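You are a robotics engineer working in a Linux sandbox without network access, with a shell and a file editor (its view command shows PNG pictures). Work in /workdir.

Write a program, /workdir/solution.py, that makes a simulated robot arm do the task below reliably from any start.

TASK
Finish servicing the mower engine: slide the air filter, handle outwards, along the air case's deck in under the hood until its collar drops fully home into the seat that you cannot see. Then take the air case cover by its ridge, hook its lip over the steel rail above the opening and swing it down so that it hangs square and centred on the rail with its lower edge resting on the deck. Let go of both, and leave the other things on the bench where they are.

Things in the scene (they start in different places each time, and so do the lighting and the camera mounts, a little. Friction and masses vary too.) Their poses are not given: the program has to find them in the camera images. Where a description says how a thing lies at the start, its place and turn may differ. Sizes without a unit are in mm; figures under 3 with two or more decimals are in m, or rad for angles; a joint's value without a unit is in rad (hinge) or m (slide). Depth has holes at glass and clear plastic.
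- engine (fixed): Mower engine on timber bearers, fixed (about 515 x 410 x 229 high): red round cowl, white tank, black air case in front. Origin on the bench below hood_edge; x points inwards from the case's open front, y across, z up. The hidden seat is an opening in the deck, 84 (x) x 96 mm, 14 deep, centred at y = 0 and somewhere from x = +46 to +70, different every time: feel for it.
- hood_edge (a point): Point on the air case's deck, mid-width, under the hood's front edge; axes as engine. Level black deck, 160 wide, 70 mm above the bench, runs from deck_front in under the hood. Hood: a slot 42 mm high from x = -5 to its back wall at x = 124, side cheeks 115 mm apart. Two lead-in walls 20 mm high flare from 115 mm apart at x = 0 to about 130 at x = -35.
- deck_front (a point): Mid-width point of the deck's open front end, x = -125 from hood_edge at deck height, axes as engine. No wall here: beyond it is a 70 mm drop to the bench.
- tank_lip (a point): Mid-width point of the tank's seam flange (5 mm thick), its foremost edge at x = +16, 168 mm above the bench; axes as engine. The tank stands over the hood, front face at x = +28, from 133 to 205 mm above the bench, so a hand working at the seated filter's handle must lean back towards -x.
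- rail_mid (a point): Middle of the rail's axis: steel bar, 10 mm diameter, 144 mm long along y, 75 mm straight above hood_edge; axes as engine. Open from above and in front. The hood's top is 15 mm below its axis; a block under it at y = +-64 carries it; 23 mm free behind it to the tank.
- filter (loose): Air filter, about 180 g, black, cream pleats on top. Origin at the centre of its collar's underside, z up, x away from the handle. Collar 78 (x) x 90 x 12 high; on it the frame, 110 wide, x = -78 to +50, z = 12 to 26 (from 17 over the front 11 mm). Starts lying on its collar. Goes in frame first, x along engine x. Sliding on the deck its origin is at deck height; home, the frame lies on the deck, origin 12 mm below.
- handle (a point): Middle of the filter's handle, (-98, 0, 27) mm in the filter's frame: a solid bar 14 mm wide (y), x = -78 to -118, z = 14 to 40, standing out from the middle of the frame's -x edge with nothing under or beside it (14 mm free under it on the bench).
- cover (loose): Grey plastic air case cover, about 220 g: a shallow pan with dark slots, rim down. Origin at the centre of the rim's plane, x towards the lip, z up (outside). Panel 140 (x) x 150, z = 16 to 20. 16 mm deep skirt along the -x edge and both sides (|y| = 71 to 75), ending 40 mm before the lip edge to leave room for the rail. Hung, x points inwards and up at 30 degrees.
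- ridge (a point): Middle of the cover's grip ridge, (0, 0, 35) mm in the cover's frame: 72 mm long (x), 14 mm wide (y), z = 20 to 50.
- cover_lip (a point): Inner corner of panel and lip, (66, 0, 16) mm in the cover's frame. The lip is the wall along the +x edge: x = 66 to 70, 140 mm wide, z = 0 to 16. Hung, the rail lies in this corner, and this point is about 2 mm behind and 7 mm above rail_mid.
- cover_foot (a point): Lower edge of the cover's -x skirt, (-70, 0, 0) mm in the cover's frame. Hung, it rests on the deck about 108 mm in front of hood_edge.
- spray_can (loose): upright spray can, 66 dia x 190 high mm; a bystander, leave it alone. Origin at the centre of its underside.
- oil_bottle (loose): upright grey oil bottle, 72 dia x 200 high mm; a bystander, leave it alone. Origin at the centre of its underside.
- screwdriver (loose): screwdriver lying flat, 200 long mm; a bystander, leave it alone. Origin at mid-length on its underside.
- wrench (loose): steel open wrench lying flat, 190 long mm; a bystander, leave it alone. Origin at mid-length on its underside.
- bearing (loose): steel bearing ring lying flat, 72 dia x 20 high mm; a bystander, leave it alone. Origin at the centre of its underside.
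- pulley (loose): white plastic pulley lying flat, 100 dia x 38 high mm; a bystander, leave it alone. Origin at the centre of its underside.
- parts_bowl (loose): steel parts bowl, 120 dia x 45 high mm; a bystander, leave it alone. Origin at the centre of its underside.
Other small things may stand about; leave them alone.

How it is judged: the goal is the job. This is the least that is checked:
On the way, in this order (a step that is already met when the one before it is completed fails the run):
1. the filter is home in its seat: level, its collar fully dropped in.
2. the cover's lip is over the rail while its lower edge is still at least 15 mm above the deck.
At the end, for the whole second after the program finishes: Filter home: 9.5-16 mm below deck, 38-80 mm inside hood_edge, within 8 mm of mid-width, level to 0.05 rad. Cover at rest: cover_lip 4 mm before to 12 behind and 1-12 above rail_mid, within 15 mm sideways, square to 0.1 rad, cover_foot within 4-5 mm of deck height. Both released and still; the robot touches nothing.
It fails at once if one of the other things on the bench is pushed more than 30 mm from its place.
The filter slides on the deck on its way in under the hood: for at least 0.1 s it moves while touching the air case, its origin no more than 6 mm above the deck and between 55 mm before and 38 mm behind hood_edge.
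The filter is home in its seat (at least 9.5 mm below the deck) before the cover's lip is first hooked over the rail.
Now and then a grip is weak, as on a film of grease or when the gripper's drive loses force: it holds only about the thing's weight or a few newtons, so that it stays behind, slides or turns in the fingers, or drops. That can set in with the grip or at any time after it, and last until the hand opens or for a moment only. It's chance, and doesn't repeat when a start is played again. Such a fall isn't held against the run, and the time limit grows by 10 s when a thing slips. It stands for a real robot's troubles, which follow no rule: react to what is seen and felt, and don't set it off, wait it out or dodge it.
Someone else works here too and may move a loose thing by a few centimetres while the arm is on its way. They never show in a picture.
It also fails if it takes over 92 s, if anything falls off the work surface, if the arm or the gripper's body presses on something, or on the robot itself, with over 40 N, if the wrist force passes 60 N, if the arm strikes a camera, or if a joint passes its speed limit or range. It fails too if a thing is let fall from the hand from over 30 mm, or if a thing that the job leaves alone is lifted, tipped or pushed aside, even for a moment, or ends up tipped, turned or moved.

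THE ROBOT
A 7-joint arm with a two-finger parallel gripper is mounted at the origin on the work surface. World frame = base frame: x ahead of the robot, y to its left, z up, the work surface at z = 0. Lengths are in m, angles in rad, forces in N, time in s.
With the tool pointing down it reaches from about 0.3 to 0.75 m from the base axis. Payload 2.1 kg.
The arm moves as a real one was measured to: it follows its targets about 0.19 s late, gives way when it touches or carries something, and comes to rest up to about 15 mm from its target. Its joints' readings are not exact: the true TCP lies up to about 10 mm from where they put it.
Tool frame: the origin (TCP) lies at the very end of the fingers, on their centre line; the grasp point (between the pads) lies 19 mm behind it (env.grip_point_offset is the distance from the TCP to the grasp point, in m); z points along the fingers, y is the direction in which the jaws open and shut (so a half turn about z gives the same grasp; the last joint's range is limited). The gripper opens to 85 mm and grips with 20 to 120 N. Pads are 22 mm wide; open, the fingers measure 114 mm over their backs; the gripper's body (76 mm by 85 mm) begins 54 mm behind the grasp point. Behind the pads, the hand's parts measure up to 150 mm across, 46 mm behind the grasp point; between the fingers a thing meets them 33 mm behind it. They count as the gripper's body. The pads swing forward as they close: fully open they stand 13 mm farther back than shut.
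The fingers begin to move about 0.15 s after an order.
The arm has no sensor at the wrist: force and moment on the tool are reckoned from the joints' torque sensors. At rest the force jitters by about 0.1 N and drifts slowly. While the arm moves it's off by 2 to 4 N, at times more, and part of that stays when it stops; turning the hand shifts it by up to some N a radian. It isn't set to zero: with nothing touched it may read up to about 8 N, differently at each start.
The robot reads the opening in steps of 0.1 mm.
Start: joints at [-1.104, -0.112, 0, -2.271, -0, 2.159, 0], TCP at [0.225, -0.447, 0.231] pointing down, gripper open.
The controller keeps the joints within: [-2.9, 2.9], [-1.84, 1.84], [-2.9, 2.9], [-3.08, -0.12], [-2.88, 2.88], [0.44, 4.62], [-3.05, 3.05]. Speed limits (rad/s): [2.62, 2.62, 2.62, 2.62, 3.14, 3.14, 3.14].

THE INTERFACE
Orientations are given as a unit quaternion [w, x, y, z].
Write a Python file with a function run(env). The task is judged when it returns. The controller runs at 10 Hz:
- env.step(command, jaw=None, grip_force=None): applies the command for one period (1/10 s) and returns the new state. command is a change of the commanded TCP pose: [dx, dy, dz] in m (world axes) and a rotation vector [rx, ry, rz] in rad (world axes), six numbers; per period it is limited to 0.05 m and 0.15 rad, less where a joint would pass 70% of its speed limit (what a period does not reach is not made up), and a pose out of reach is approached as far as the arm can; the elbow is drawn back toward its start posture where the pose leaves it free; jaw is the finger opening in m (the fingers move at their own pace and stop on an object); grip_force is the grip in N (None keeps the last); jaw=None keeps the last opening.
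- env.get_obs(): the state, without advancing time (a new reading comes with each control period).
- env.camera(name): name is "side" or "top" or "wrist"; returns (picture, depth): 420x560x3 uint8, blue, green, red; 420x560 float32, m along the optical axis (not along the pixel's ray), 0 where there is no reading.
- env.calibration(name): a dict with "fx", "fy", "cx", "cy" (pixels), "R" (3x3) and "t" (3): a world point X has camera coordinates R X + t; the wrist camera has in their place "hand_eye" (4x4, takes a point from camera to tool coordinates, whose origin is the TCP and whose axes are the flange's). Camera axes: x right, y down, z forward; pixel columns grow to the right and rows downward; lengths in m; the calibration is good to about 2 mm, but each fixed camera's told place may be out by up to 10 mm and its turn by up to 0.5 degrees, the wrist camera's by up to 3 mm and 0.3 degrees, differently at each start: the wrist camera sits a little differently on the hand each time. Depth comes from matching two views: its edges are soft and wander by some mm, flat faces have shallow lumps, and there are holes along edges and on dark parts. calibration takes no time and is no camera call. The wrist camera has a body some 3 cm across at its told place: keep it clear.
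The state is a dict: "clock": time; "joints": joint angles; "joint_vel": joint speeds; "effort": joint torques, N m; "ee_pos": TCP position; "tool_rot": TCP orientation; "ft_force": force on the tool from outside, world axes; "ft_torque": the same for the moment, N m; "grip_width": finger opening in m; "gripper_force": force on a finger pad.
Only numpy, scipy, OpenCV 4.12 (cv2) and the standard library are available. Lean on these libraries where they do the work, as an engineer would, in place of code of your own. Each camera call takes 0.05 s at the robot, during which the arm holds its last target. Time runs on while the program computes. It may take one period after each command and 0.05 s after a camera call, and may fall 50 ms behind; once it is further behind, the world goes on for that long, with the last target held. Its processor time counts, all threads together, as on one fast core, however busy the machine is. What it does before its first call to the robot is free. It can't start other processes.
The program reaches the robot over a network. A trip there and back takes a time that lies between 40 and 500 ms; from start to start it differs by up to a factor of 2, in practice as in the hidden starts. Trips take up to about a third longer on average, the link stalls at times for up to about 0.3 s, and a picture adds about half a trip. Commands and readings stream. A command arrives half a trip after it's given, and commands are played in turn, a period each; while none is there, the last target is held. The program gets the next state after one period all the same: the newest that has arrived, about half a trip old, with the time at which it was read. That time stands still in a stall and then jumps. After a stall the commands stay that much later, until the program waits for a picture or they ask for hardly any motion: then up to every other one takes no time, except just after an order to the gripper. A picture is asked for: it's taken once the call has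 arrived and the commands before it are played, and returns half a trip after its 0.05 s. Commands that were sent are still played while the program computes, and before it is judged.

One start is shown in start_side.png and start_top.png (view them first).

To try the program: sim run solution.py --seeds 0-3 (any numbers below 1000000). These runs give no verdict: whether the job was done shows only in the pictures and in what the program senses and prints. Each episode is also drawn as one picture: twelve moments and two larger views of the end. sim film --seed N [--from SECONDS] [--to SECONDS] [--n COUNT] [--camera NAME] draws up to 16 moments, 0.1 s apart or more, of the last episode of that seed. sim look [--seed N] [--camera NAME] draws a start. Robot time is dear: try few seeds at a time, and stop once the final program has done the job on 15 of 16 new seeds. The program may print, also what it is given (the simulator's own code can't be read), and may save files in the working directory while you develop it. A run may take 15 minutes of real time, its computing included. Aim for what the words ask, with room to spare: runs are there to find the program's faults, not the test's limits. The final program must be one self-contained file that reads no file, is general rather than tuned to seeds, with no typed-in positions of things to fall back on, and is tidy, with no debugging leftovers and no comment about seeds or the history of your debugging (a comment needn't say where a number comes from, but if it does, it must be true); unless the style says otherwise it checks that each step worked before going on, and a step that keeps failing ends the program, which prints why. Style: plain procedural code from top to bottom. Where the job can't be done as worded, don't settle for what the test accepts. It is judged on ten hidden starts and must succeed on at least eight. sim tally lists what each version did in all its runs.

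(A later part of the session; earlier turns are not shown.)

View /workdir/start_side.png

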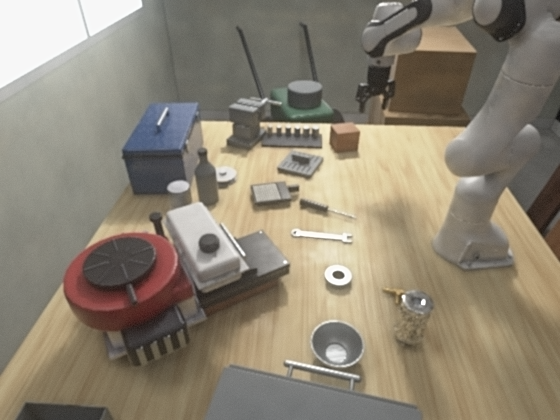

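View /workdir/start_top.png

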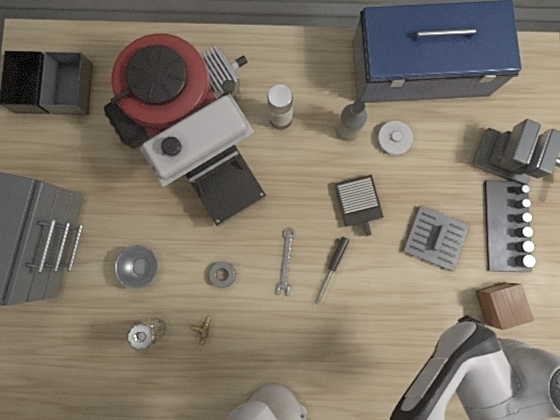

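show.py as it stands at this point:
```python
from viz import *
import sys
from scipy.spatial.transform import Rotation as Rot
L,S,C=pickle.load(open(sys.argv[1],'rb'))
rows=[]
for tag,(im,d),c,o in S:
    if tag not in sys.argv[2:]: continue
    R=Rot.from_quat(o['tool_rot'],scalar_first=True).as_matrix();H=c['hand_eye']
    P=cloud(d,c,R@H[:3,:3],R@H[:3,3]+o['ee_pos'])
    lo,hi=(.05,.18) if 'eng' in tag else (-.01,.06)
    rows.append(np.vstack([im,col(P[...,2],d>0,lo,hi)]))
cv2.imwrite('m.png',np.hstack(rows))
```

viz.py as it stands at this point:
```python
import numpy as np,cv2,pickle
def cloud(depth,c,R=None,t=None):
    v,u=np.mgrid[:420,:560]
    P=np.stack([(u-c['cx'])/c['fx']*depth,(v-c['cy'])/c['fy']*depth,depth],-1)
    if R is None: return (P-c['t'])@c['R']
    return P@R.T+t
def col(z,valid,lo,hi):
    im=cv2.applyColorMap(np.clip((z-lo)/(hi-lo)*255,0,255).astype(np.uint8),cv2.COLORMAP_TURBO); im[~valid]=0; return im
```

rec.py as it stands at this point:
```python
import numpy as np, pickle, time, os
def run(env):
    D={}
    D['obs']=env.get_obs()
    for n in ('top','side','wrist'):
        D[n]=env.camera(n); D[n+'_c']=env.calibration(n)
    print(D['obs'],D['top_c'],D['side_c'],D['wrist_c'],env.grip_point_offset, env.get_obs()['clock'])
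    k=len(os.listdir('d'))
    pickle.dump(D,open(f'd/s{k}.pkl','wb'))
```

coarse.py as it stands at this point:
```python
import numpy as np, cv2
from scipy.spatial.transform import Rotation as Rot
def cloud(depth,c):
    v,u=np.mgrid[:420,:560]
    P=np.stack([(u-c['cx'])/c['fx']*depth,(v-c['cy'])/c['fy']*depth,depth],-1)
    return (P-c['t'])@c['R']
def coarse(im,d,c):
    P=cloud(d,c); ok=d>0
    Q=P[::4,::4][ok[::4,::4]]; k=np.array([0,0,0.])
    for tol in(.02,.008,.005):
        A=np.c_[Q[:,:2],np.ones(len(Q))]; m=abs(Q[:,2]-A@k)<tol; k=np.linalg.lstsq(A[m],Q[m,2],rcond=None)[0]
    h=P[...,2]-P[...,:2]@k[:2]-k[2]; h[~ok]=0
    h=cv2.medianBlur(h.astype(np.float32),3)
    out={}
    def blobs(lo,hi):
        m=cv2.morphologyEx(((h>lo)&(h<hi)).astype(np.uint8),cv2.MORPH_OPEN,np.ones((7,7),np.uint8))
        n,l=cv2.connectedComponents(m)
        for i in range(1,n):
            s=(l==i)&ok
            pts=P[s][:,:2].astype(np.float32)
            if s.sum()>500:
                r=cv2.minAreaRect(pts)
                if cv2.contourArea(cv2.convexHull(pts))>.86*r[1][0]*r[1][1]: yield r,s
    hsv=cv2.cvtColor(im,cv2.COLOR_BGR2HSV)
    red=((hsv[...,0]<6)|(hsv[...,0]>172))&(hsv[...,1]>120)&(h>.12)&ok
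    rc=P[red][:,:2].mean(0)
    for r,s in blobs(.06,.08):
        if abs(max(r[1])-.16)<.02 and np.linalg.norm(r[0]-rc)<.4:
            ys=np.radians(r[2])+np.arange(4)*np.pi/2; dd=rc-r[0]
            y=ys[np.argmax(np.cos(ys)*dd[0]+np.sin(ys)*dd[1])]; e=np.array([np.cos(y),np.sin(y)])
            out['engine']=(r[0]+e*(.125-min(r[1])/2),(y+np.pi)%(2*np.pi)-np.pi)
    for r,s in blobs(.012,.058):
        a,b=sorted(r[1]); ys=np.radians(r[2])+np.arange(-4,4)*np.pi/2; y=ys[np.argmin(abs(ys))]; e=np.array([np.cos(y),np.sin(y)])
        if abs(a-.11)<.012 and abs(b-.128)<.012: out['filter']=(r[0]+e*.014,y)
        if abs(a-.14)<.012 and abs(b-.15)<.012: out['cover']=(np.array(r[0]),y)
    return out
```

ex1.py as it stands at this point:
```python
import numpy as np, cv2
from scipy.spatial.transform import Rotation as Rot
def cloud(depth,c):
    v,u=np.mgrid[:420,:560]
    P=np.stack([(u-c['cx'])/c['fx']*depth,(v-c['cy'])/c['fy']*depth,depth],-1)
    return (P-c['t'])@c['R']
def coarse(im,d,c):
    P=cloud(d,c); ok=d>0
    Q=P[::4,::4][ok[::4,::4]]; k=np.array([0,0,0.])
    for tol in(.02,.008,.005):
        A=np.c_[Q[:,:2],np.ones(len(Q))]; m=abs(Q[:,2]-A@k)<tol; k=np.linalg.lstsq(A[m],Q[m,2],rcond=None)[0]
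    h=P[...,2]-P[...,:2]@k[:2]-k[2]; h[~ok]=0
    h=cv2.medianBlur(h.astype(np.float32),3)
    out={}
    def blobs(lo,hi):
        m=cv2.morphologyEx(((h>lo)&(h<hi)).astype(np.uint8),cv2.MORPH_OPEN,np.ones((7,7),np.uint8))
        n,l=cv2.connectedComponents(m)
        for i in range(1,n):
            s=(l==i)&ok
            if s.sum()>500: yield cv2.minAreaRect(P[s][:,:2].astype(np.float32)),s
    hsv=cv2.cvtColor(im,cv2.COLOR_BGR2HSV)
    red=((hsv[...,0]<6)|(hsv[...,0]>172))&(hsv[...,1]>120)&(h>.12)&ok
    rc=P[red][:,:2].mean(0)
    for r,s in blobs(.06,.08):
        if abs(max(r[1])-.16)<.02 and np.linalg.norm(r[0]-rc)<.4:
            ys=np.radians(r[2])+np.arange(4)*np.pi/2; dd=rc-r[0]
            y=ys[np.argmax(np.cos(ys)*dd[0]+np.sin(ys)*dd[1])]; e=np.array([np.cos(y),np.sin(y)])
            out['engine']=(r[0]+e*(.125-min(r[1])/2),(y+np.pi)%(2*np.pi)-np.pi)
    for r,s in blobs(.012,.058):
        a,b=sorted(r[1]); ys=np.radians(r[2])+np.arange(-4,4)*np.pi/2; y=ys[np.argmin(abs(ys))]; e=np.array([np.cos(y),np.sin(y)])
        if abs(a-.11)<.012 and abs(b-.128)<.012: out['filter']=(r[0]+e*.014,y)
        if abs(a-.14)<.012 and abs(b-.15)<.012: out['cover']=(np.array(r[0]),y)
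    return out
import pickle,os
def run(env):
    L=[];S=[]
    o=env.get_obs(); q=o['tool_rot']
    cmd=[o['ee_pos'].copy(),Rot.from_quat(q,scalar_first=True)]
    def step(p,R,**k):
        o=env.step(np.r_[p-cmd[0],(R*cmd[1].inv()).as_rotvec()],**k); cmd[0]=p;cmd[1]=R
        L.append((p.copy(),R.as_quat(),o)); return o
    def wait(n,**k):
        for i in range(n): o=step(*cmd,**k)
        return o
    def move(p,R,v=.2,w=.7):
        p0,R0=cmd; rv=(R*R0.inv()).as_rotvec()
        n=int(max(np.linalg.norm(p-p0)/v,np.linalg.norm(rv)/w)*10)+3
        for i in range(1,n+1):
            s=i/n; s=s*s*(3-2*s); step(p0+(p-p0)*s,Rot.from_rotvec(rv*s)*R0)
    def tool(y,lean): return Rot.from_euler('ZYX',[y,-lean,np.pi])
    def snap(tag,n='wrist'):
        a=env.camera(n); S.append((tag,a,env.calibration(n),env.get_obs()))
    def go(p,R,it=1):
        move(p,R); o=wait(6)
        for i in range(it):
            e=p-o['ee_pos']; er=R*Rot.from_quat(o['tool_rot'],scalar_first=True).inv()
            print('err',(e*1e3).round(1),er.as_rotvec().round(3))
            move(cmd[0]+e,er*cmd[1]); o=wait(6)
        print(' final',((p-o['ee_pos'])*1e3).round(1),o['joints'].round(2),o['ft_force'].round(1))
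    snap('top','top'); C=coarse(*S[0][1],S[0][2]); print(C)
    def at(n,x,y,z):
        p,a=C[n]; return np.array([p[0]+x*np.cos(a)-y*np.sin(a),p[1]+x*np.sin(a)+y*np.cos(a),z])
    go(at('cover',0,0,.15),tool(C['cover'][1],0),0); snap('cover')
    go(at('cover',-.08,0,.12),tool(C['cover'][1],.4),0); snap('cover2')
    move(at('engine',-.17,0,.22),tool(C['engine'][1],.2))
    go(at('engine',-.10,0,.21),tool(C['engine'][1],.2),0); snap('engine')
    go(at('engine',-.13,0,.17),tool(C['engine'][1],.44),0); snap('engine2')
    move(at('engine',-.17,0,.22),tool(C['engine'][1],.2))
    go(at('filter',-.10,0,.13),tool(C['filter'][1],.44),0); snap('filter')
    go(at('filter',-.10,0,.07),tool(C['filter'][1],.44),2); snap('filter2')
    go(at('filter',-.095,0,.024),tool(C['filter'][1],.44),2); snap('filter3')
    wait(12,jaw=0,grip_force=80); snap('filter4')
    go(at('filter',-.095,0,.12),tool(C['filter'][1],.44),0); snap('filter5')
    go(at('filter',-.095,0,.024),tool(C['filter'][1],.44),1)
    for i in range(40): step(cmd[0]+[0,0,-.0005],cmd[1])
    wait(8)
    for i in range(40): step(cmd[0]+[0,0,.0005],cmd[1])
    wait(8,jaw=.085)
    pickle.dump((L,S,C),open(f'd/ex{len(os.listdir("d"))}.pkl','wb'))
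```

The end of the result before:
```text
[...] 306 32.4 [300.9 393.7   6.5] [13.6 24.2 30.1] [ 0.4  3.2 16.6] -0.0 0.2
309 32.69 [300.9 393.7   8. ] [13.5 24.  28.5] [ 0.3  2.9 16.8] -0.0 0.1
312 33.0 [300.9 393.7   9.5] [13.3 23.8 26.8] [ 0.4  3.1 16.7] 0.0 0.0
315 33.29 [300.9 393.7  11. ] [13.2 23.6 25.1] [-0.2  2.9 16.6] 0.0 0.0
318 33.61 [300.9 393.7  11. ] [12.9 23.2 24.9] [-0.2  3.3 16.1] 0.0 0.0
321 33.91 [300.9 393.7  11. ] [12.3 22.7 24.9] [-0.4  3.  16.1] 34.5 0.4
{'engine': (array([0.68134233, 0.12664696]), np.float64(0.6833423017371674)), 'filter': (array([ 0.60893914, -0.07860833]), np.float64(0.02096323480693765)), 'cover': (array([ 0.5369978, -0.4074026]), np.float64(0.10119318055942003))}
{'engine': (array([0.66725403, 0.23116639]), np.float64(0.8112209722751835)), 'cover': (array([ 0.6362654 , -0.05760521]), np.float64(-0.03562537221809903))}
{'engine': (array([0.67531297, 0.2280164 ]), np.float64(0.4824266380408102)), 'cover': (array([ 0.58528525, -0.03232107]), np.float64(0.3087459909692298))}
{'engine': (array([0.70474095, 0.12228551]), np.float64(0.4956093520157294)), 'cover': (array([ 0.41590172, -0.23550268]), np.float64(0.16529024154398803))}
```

```bash
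cd /workdir; sed -i 's/np.ones((7,7),np.uint8))/cv2.getStructuringElement(cv2.MORPH_ELLIPSE,(11,11)))/; s/abs(a-.11)<.012 and abs(b-.128)<.012/abs(a-.113)<.012 and abs(b-.135)<.012/' coarse.py
python3 -c "
from coarse import *;import pickle
for k in range(4):
    D=pickle.load(open(f'd/s{k}.pkl','rb'));print(coarse(*D['top'],D['top_c']))"
python3 - <<'E'
import cv2,pickle,numpy as np
t=[]
for k in range(4):
    D=pickle.load(open(f'/workdir/d/s{k}.pkl','rb'));t.append(cv2.resize(D['side'][0][130:260,200:370],None,fx=4,fy=4,interpolation=cv2.INTER_CUBIC))
cv2.imwrite('/workdir/m.png',np.vstack([np.hstack(t[:2]),np.hstack(t[2:])]))
E
```

View /workdir/m.png

```text
{'engine': (array([0.68134233, 0.12664696]), np.float64(0.6833423017371674)), 'filter': (array([ 0.60733535, -0.07864195]), np.float64(0.02096323272634305)), 'cover': (array([ 0.53617758, -0.40824658]), np.float64(0.08170529954568345))}
{'engine': (array([0.66725403, 0.23116639]), np.float64(0.8112209722751835)), 'cover': (array([ 0.6376664 , -0.05768436]), np.float64(-0.03712752823095822)), 'filter': (array([ 0.53933209, -0.34026773]), np.float64(0.3142309376818161))}
{'engine': (array([0.67507783, 0.22867973]), np.float64(0.49941397723853065)), 'cover': (array([ 0.58560383, -0.03224675]), np.float64(0.31056120156822775)), 'filter': (array([ 0.51359802, -0.34039123]), np.float64(-0.3861142827454487))}
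{'engine': (array([0.70493214, 0.12202494]), np.float64(0.5001324648111201)), 'cover': (array([ 0.41554374, -0.23570341]), np.float64(0.1889599013251511))}
```

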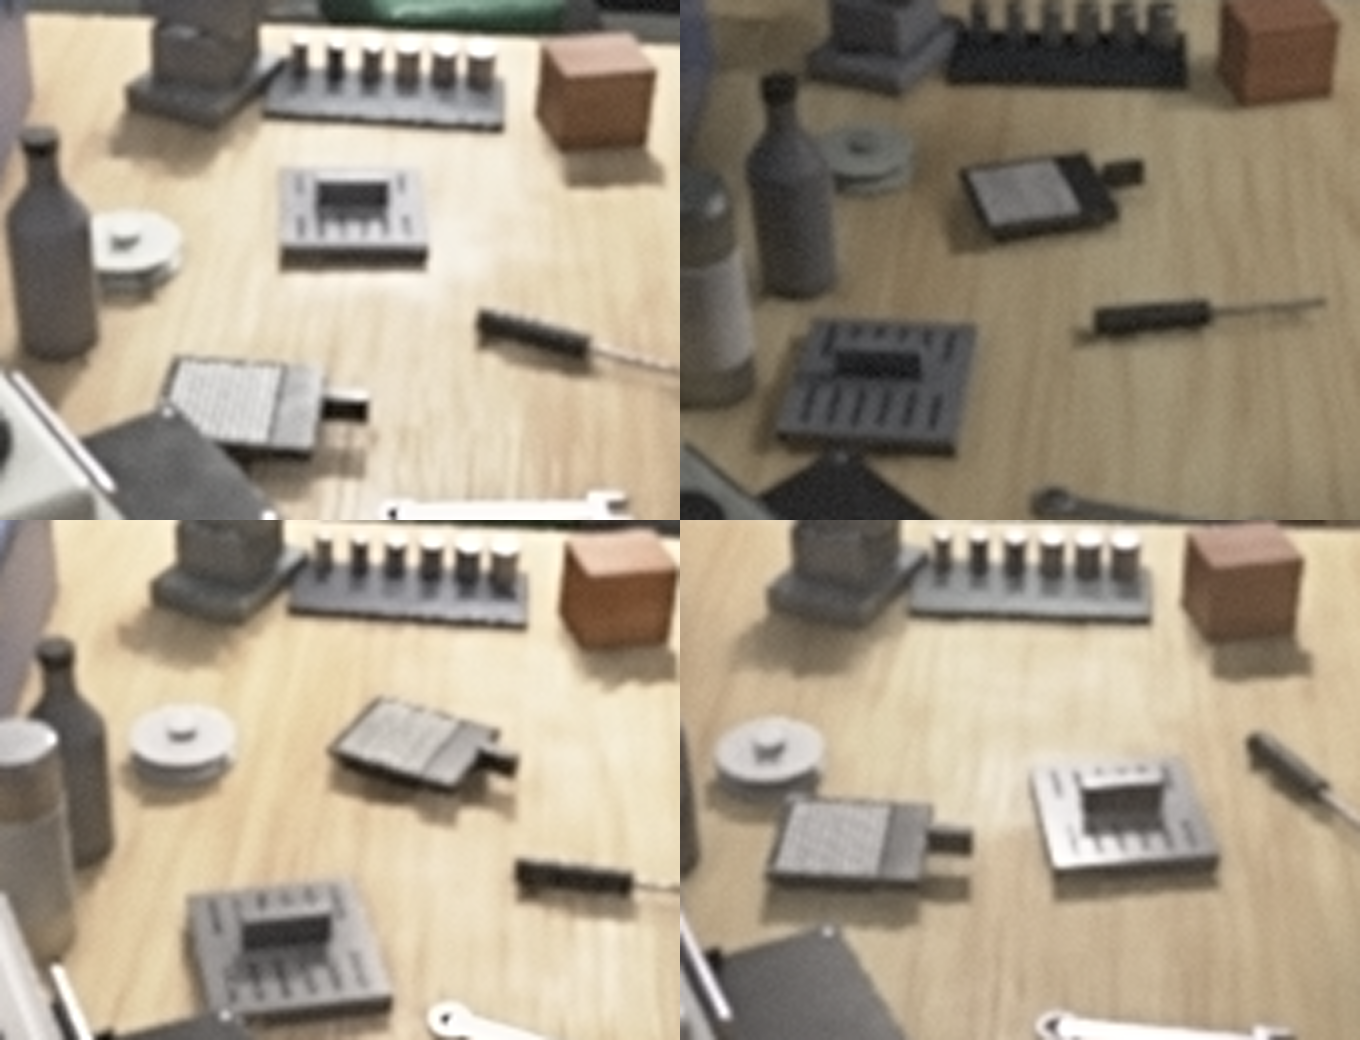

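```bash
cd /workdir; python3 - <<'E'
s=open('ex1.py').read()
a=s.index('import pickle,os'); b=s.index("    go(at('cover',0,0,.15)")
t=open('coarse.py').read()+s[a:b]+'''
    y=C['filter'][1]
    go(at('filter',-.04,0,.14),tool(y,.38),0); snap('filter')
    go(at('filter',-.10,0,.08),tool(y,.38),1); snap('filter2')
    go(at('filter',-.097,0,.024),tool(y,.38),1); snap('filter3')
    wait(12,jaw=0,grip_force=80); snap('filter4')
    go(at('filter',-.097,0,.11),tool(y,.38),0); snap('filter5')
    go(at('filter',-.097,0,.022),tool(y,.38),0)
    wait(8,jaw=.085)
    move(at('filter',-.097,0,.14),tool(y,.38))
    y=C['cover'][1]
    go(at('cover',0,-.14,.12),tool(y,0),0); snap('cover0')
    go(at('cover',0,0,.08),tool(y,0),1); snap('cover')
    go(at('cover',0,0,.026),tool(y,0),1); snap('cover2')
    wait(12,jaw=0,grip_force=80); snap('cover3')
    go(at('cover',0,0,.1),tool(y,0),0); snap('cover4')
    go(at('cover',0,0,.024),tool(y,0),0)
    wait(8,jaw=.085)
    pickle.dump((L,S,C),open(f'd/ex{len(os.listdir("d"))}.pkl','wb'))
'''
open('ex2.py','w').write(t)
E
sim run ex2.py --seeds 2; python3 show.py d/ex5.pkl filter filter2 filter3 filter5; cp m.png m2.png;  python3 show.py d/ex5.pkl cover0 cover cover2 cover4
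```

View /workdir/m2.png

View /workdir/m.png

```text
seed 2: ran (26.04 s)
  peaks (forces smoothed over 0.04 s; joint_speed as a share of its limit): {'wrist_N': 32.0, 'joint_speed': 0.47}; upsets: ['filter was moved 19 mm at 1.6 s']
  printed:
    {'engine': (array([0.67507783, 0.22867973]), np.float64(0.49941397723853065)), 'cover': (array([ 0.58560383, -0.03224675]), np.float64(0.31056120156822775)), 'filter': (array([ 0.51359802, -0.34039123]), np.float64(-0.3861142827454487))}
     final [ 5.8 -3.3  1.8] [-0.78  0.08  0.18 -2.46  0.24  2.89 -0.43] [-1.5  0.  -2.5]
    err [-0.7 -2.1  1.8] [-0.014 -0.006  0.003]
     final [-1.5  0.6 -0.4] [-0.84  0.13  0.29 -2.61  0.66  3.09 -0.83] [ 2.3  1.7 -0.1]
    err [ 4.3 -2.5  1.3] [-0.007 -0.01  -0.008]
     final [-6.2  1.1 -2.2] [-1.05  0.34  0.48 -2.57  0.54  3.27 -0.78] [-1.2 -0.  -2.4]
     final [-1.6 -0.7  6.9] [-1.23  0.07  0.64 -2.62  0.42  3.03 -0.62] [-0.1  0.1 -3.8]
     final [ 4.4 -1.3 -3.8] [-1.08  0.32  0.47 -2.62  0.33  3.28 -0.61] [-1.5  1.   0.7]
     final [1.7 1.3 3.8] [-0.65  0.49  0.44 -1.82 -0.27  2.27 -0.39] [-1.4  1.9 -2.1]
    err [-3.2  2.6  5.4] [ 0.002 -0.013 -0.005]
     final [-0.  -0.9 -0.4] [-0.25  0.36  0.2  -2.08 -0.12  2.43 -0.27] [ 0.5  0.3 -4.6]
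    err [5.3 1.3 2.3] [ 0.006 -0.01   0.009]
     final [ 0.2  0.2 -0.7] [-0.15  0.47  0.09 -2.08 -0.08  2.54 -0.31] [-1.9  0.9 -3.4]
     final [-3.2  2.4  6.9] [-0.1   0.34  0.05 -2.07 -0.04  2.42 -0.33] [-0.3 -1.  -6.1]
     final [ 4.3  1.2 -2.9] [-0.09  0.46  0.03 -2.09 -0.04  2.54 -0.33] [-2.6  0.7  0.9]
seed 2 drawn, picture: /workdir/pics/film_6_2.png
1 run
```

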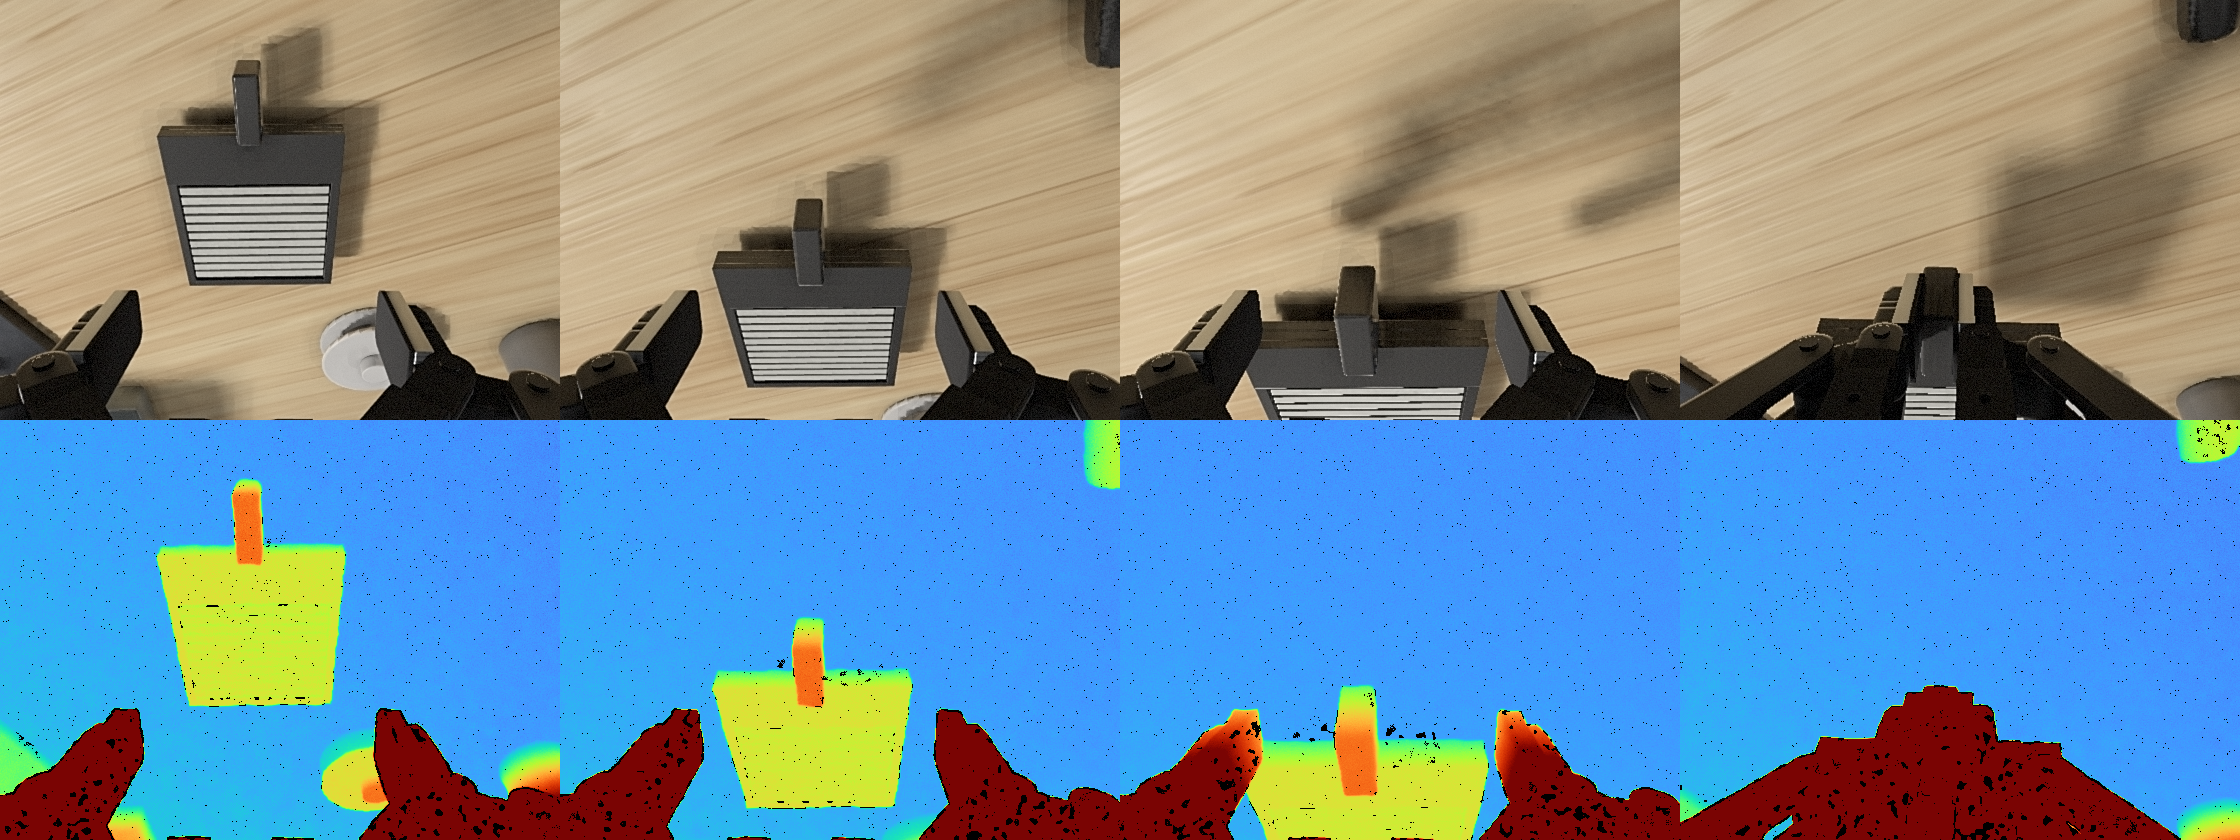

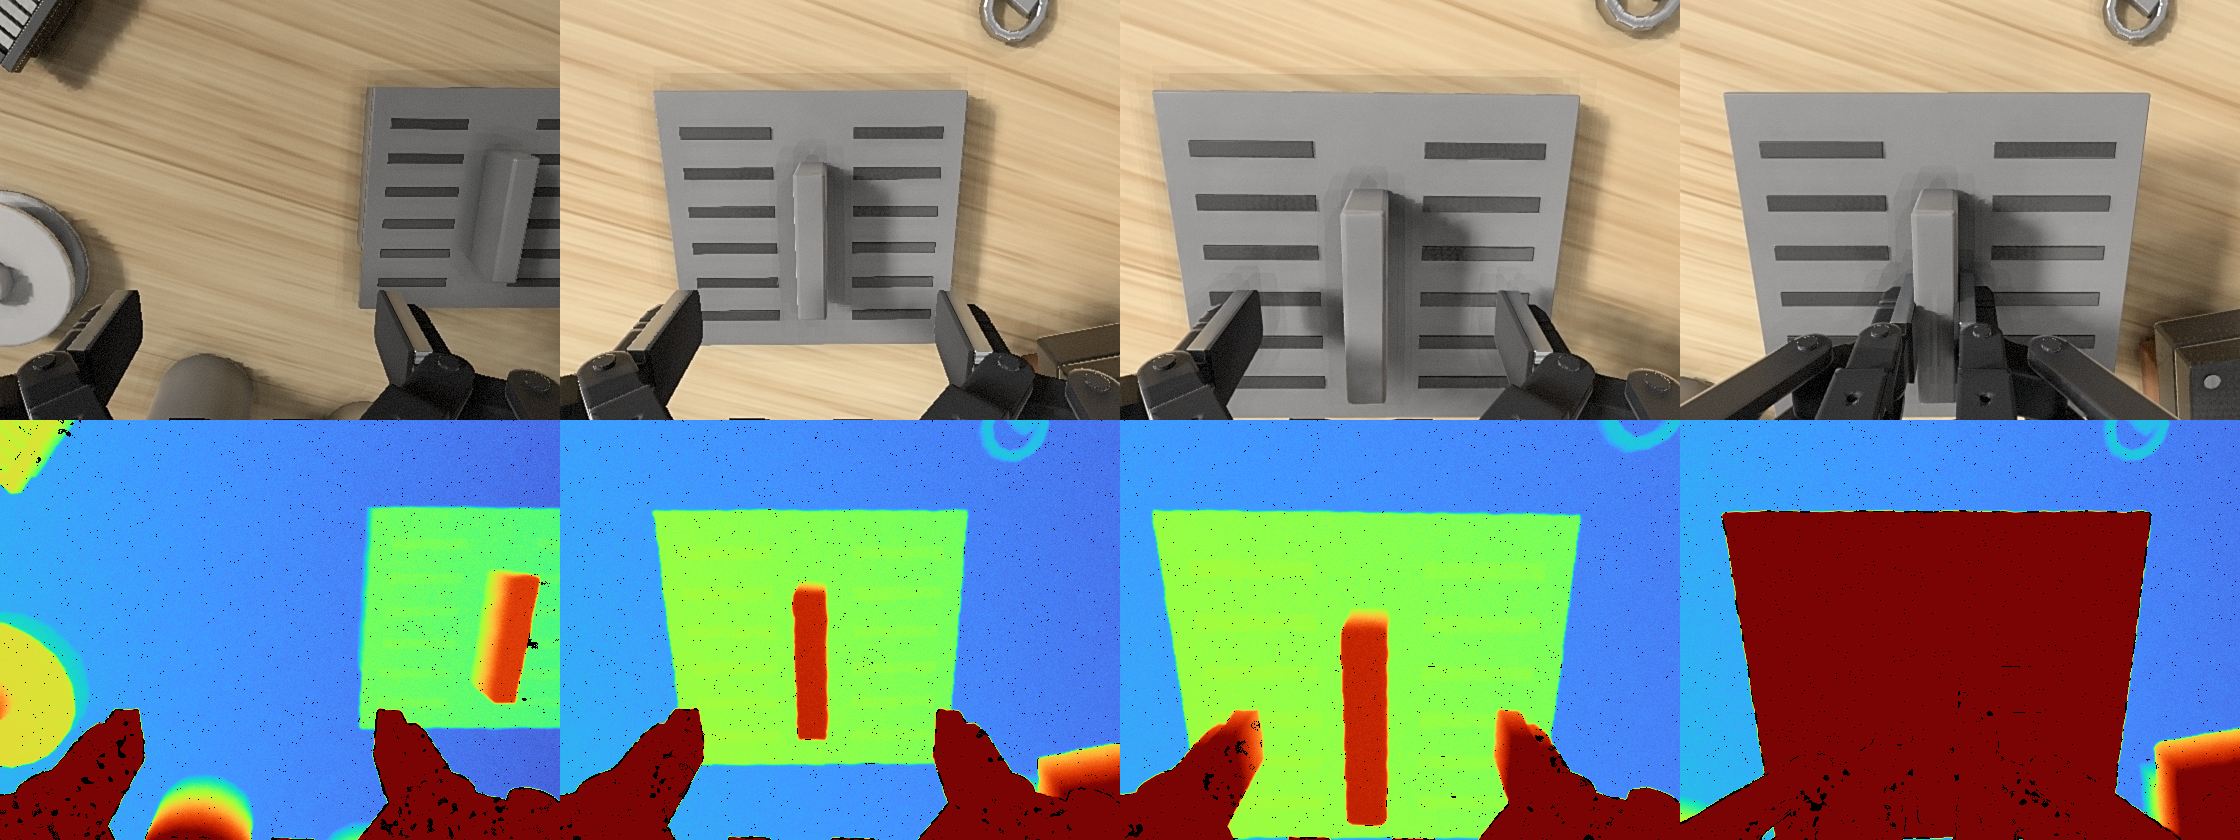

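```bash
cd /workdir; cat > a1.py <<'E'
from viz import *
from scipy.spatial.transform import Rotation as Rot
np.set_printoptions(linewidth=200,suppress=True,precision=4)
for f in ('d/ex4.pkl','d/ex5.pkl'):
  L,S,C=pickle.load(open(f,'rb'))
  for tag,(im,d),c,o in S[1:]:
    R=Rot.from_quat(o['tool_rot'],scalar_first=True).as_matrix();H=c['hand_eye']
    P=cloud(d,c,R@H[:3,:3],R@H[:3,3]+o['ee_pos']); Q=P[d>0][::7]-[*o['ee_pos'][:2],0]; k=np.zeros(3)
    A=np.c_[Q[:,:2],np.ones(len(Q))]
    for tol in (.015,.008,.004,.002,.002):
        m=abs(Q[:,2]-A@k)<tol;k=np.linalg.lstsq(A[m],Q[m,2],rcond=None)[0]
    print(tag,k,(Q[m,2]-A[m]@k).std().round(4),o['grip_width'],round(o['gripper_force'],1))
ims=[]
def plot(P,ax,org,sc=4000,n=500):
    im=np.zeros((n,n),np.uint8);u=((P[:,ax[0]]-org[0])*sc+n/2).astype(int);v=((P[:,ax[1]]-org[1])*sc+n/2).astype(int)
    im[::40]=50;im[:,::40]=50;im[:]=np.roll(im,(10,10),(0,1));im[n//2]=120;im[:,n//2]=120
    m=(u>=0)&(u<n)&(v>=0)&(v<n);im[v[m],u[m]]=255;return im
a=[];b=[]
for k in range(4):
    D=pickle.load(open(f'd/s{k}.pkl','rb'));im,d=D['wrist'];H=D['wrist_c']['hand_eye']
    P=cloud(d,D['wrist_c'],H[:3,:3],H[:3,3])[d>0];P=P[P[:,2]<.01]
    m=(P[:,2]>-.04)&(P[:,2]<-.02)&(abs(P[:,0])<.007)&(abs(P[:,1])<.05)
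    print(np.median(P[m&(P[:,1]>0),1]),np.median(P[m&(P[:,1]<0),1]), np.percentile(P[:,2],99.8))
    if k<2: a.append(plot(P[(P[:,2]>-.045)],(1,0),(0,0)));b.append(plot(P[abs(P[:,1])<.05],(0,2),(0,0)))
for tag,(im,d),c,o in S:
    if tag in('filter5','cover4'):
        H=c['hand_eye'];P=cloud(d,c,H[:3,:3],H[:3,3])[d>0]
        a.append(plot(P[(P[:,2]<.02)&(P[:,2]>-.035)],(1,0),(0,0)));b.append(plot(P[abs(P[:,1])<.003],(0,2),(0,0),2000))
cv2.imwrite('m.png',np.vstack([np.hstack(a),np.hstack(b)]))
E
python3 a1.py
```

View /workdir/m.png

```text
cover [ 0.0105 -0.0183  0.0032] 0.0007 0.085436 0.0
cover2 [ 0.0054 -0.0075  0.0041] 0.0006 0.085436 0.0
engine [ 0.0141 -0.0097  0.0042] 0.0007 0.085436 0.0
engine2 [ 0.0108 -0.0031  0.0047] 0.0007 0.085436 0.0
filter [0.009  0.0118 0.0036] 0.0006 0.085436 0.0
filter2 [0.0079 0.0128 0.0033] 0.0006 0.085436 0.0
filter3 [0.0052 0.0114 0.0029] 0.0005 0.085436 0.0
filter4 [0.0049 0.0114 0.0029] 0.0005 0.0 0.0
filter5 [0.009  0.0134 0.0038] 0.0006 0.0 0.0
filter [ 0.0049 -0.0105  0.0046] 0.0006 0.085436 0.0
filter2 [ 0.0055 -0.0087  0.0045] 0.0006 0.085436 0.0
filter3 [ 0.0085 -0.0077  0.0044] 0.0006 0.085436 0.0
filter4 [ 0.0089 -0.007   0.0043] 0.0005 0.011904000000000001 79.8
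filter5 [ 0.0048 -0.0093  0.0039] 0.0006 0.011904000000000001 79.2
cover0 [ 0.0068 -0.0193  0.0027] 0.0007 0.08494 0.0
cover [ 0.0111 -0.0151  0.0031] 0.0007 0.08494 0.0
cover2 [ 0.0111 -0.0135  0.0034] 0.0006 0.08494 0.0
cover3 [ 0.011  -0.0136  0.0035] 0.0006 0.012648000000000001 78.7
cover4 [ 0.0111 -0.0152  0.0036] 0.0007 0.012648000000000001 78.4
0.04169424105591652 -0.04367288101812168 -0.0021439404560957614
0.04398466459518144 -0.041589077892092804 0.0008663322746446684
0.04170082269577216 -0.04400688768819727 0.00080117417589051
0.04208645985339812 -0.043687756063132244 -0.0012371550904511435
```

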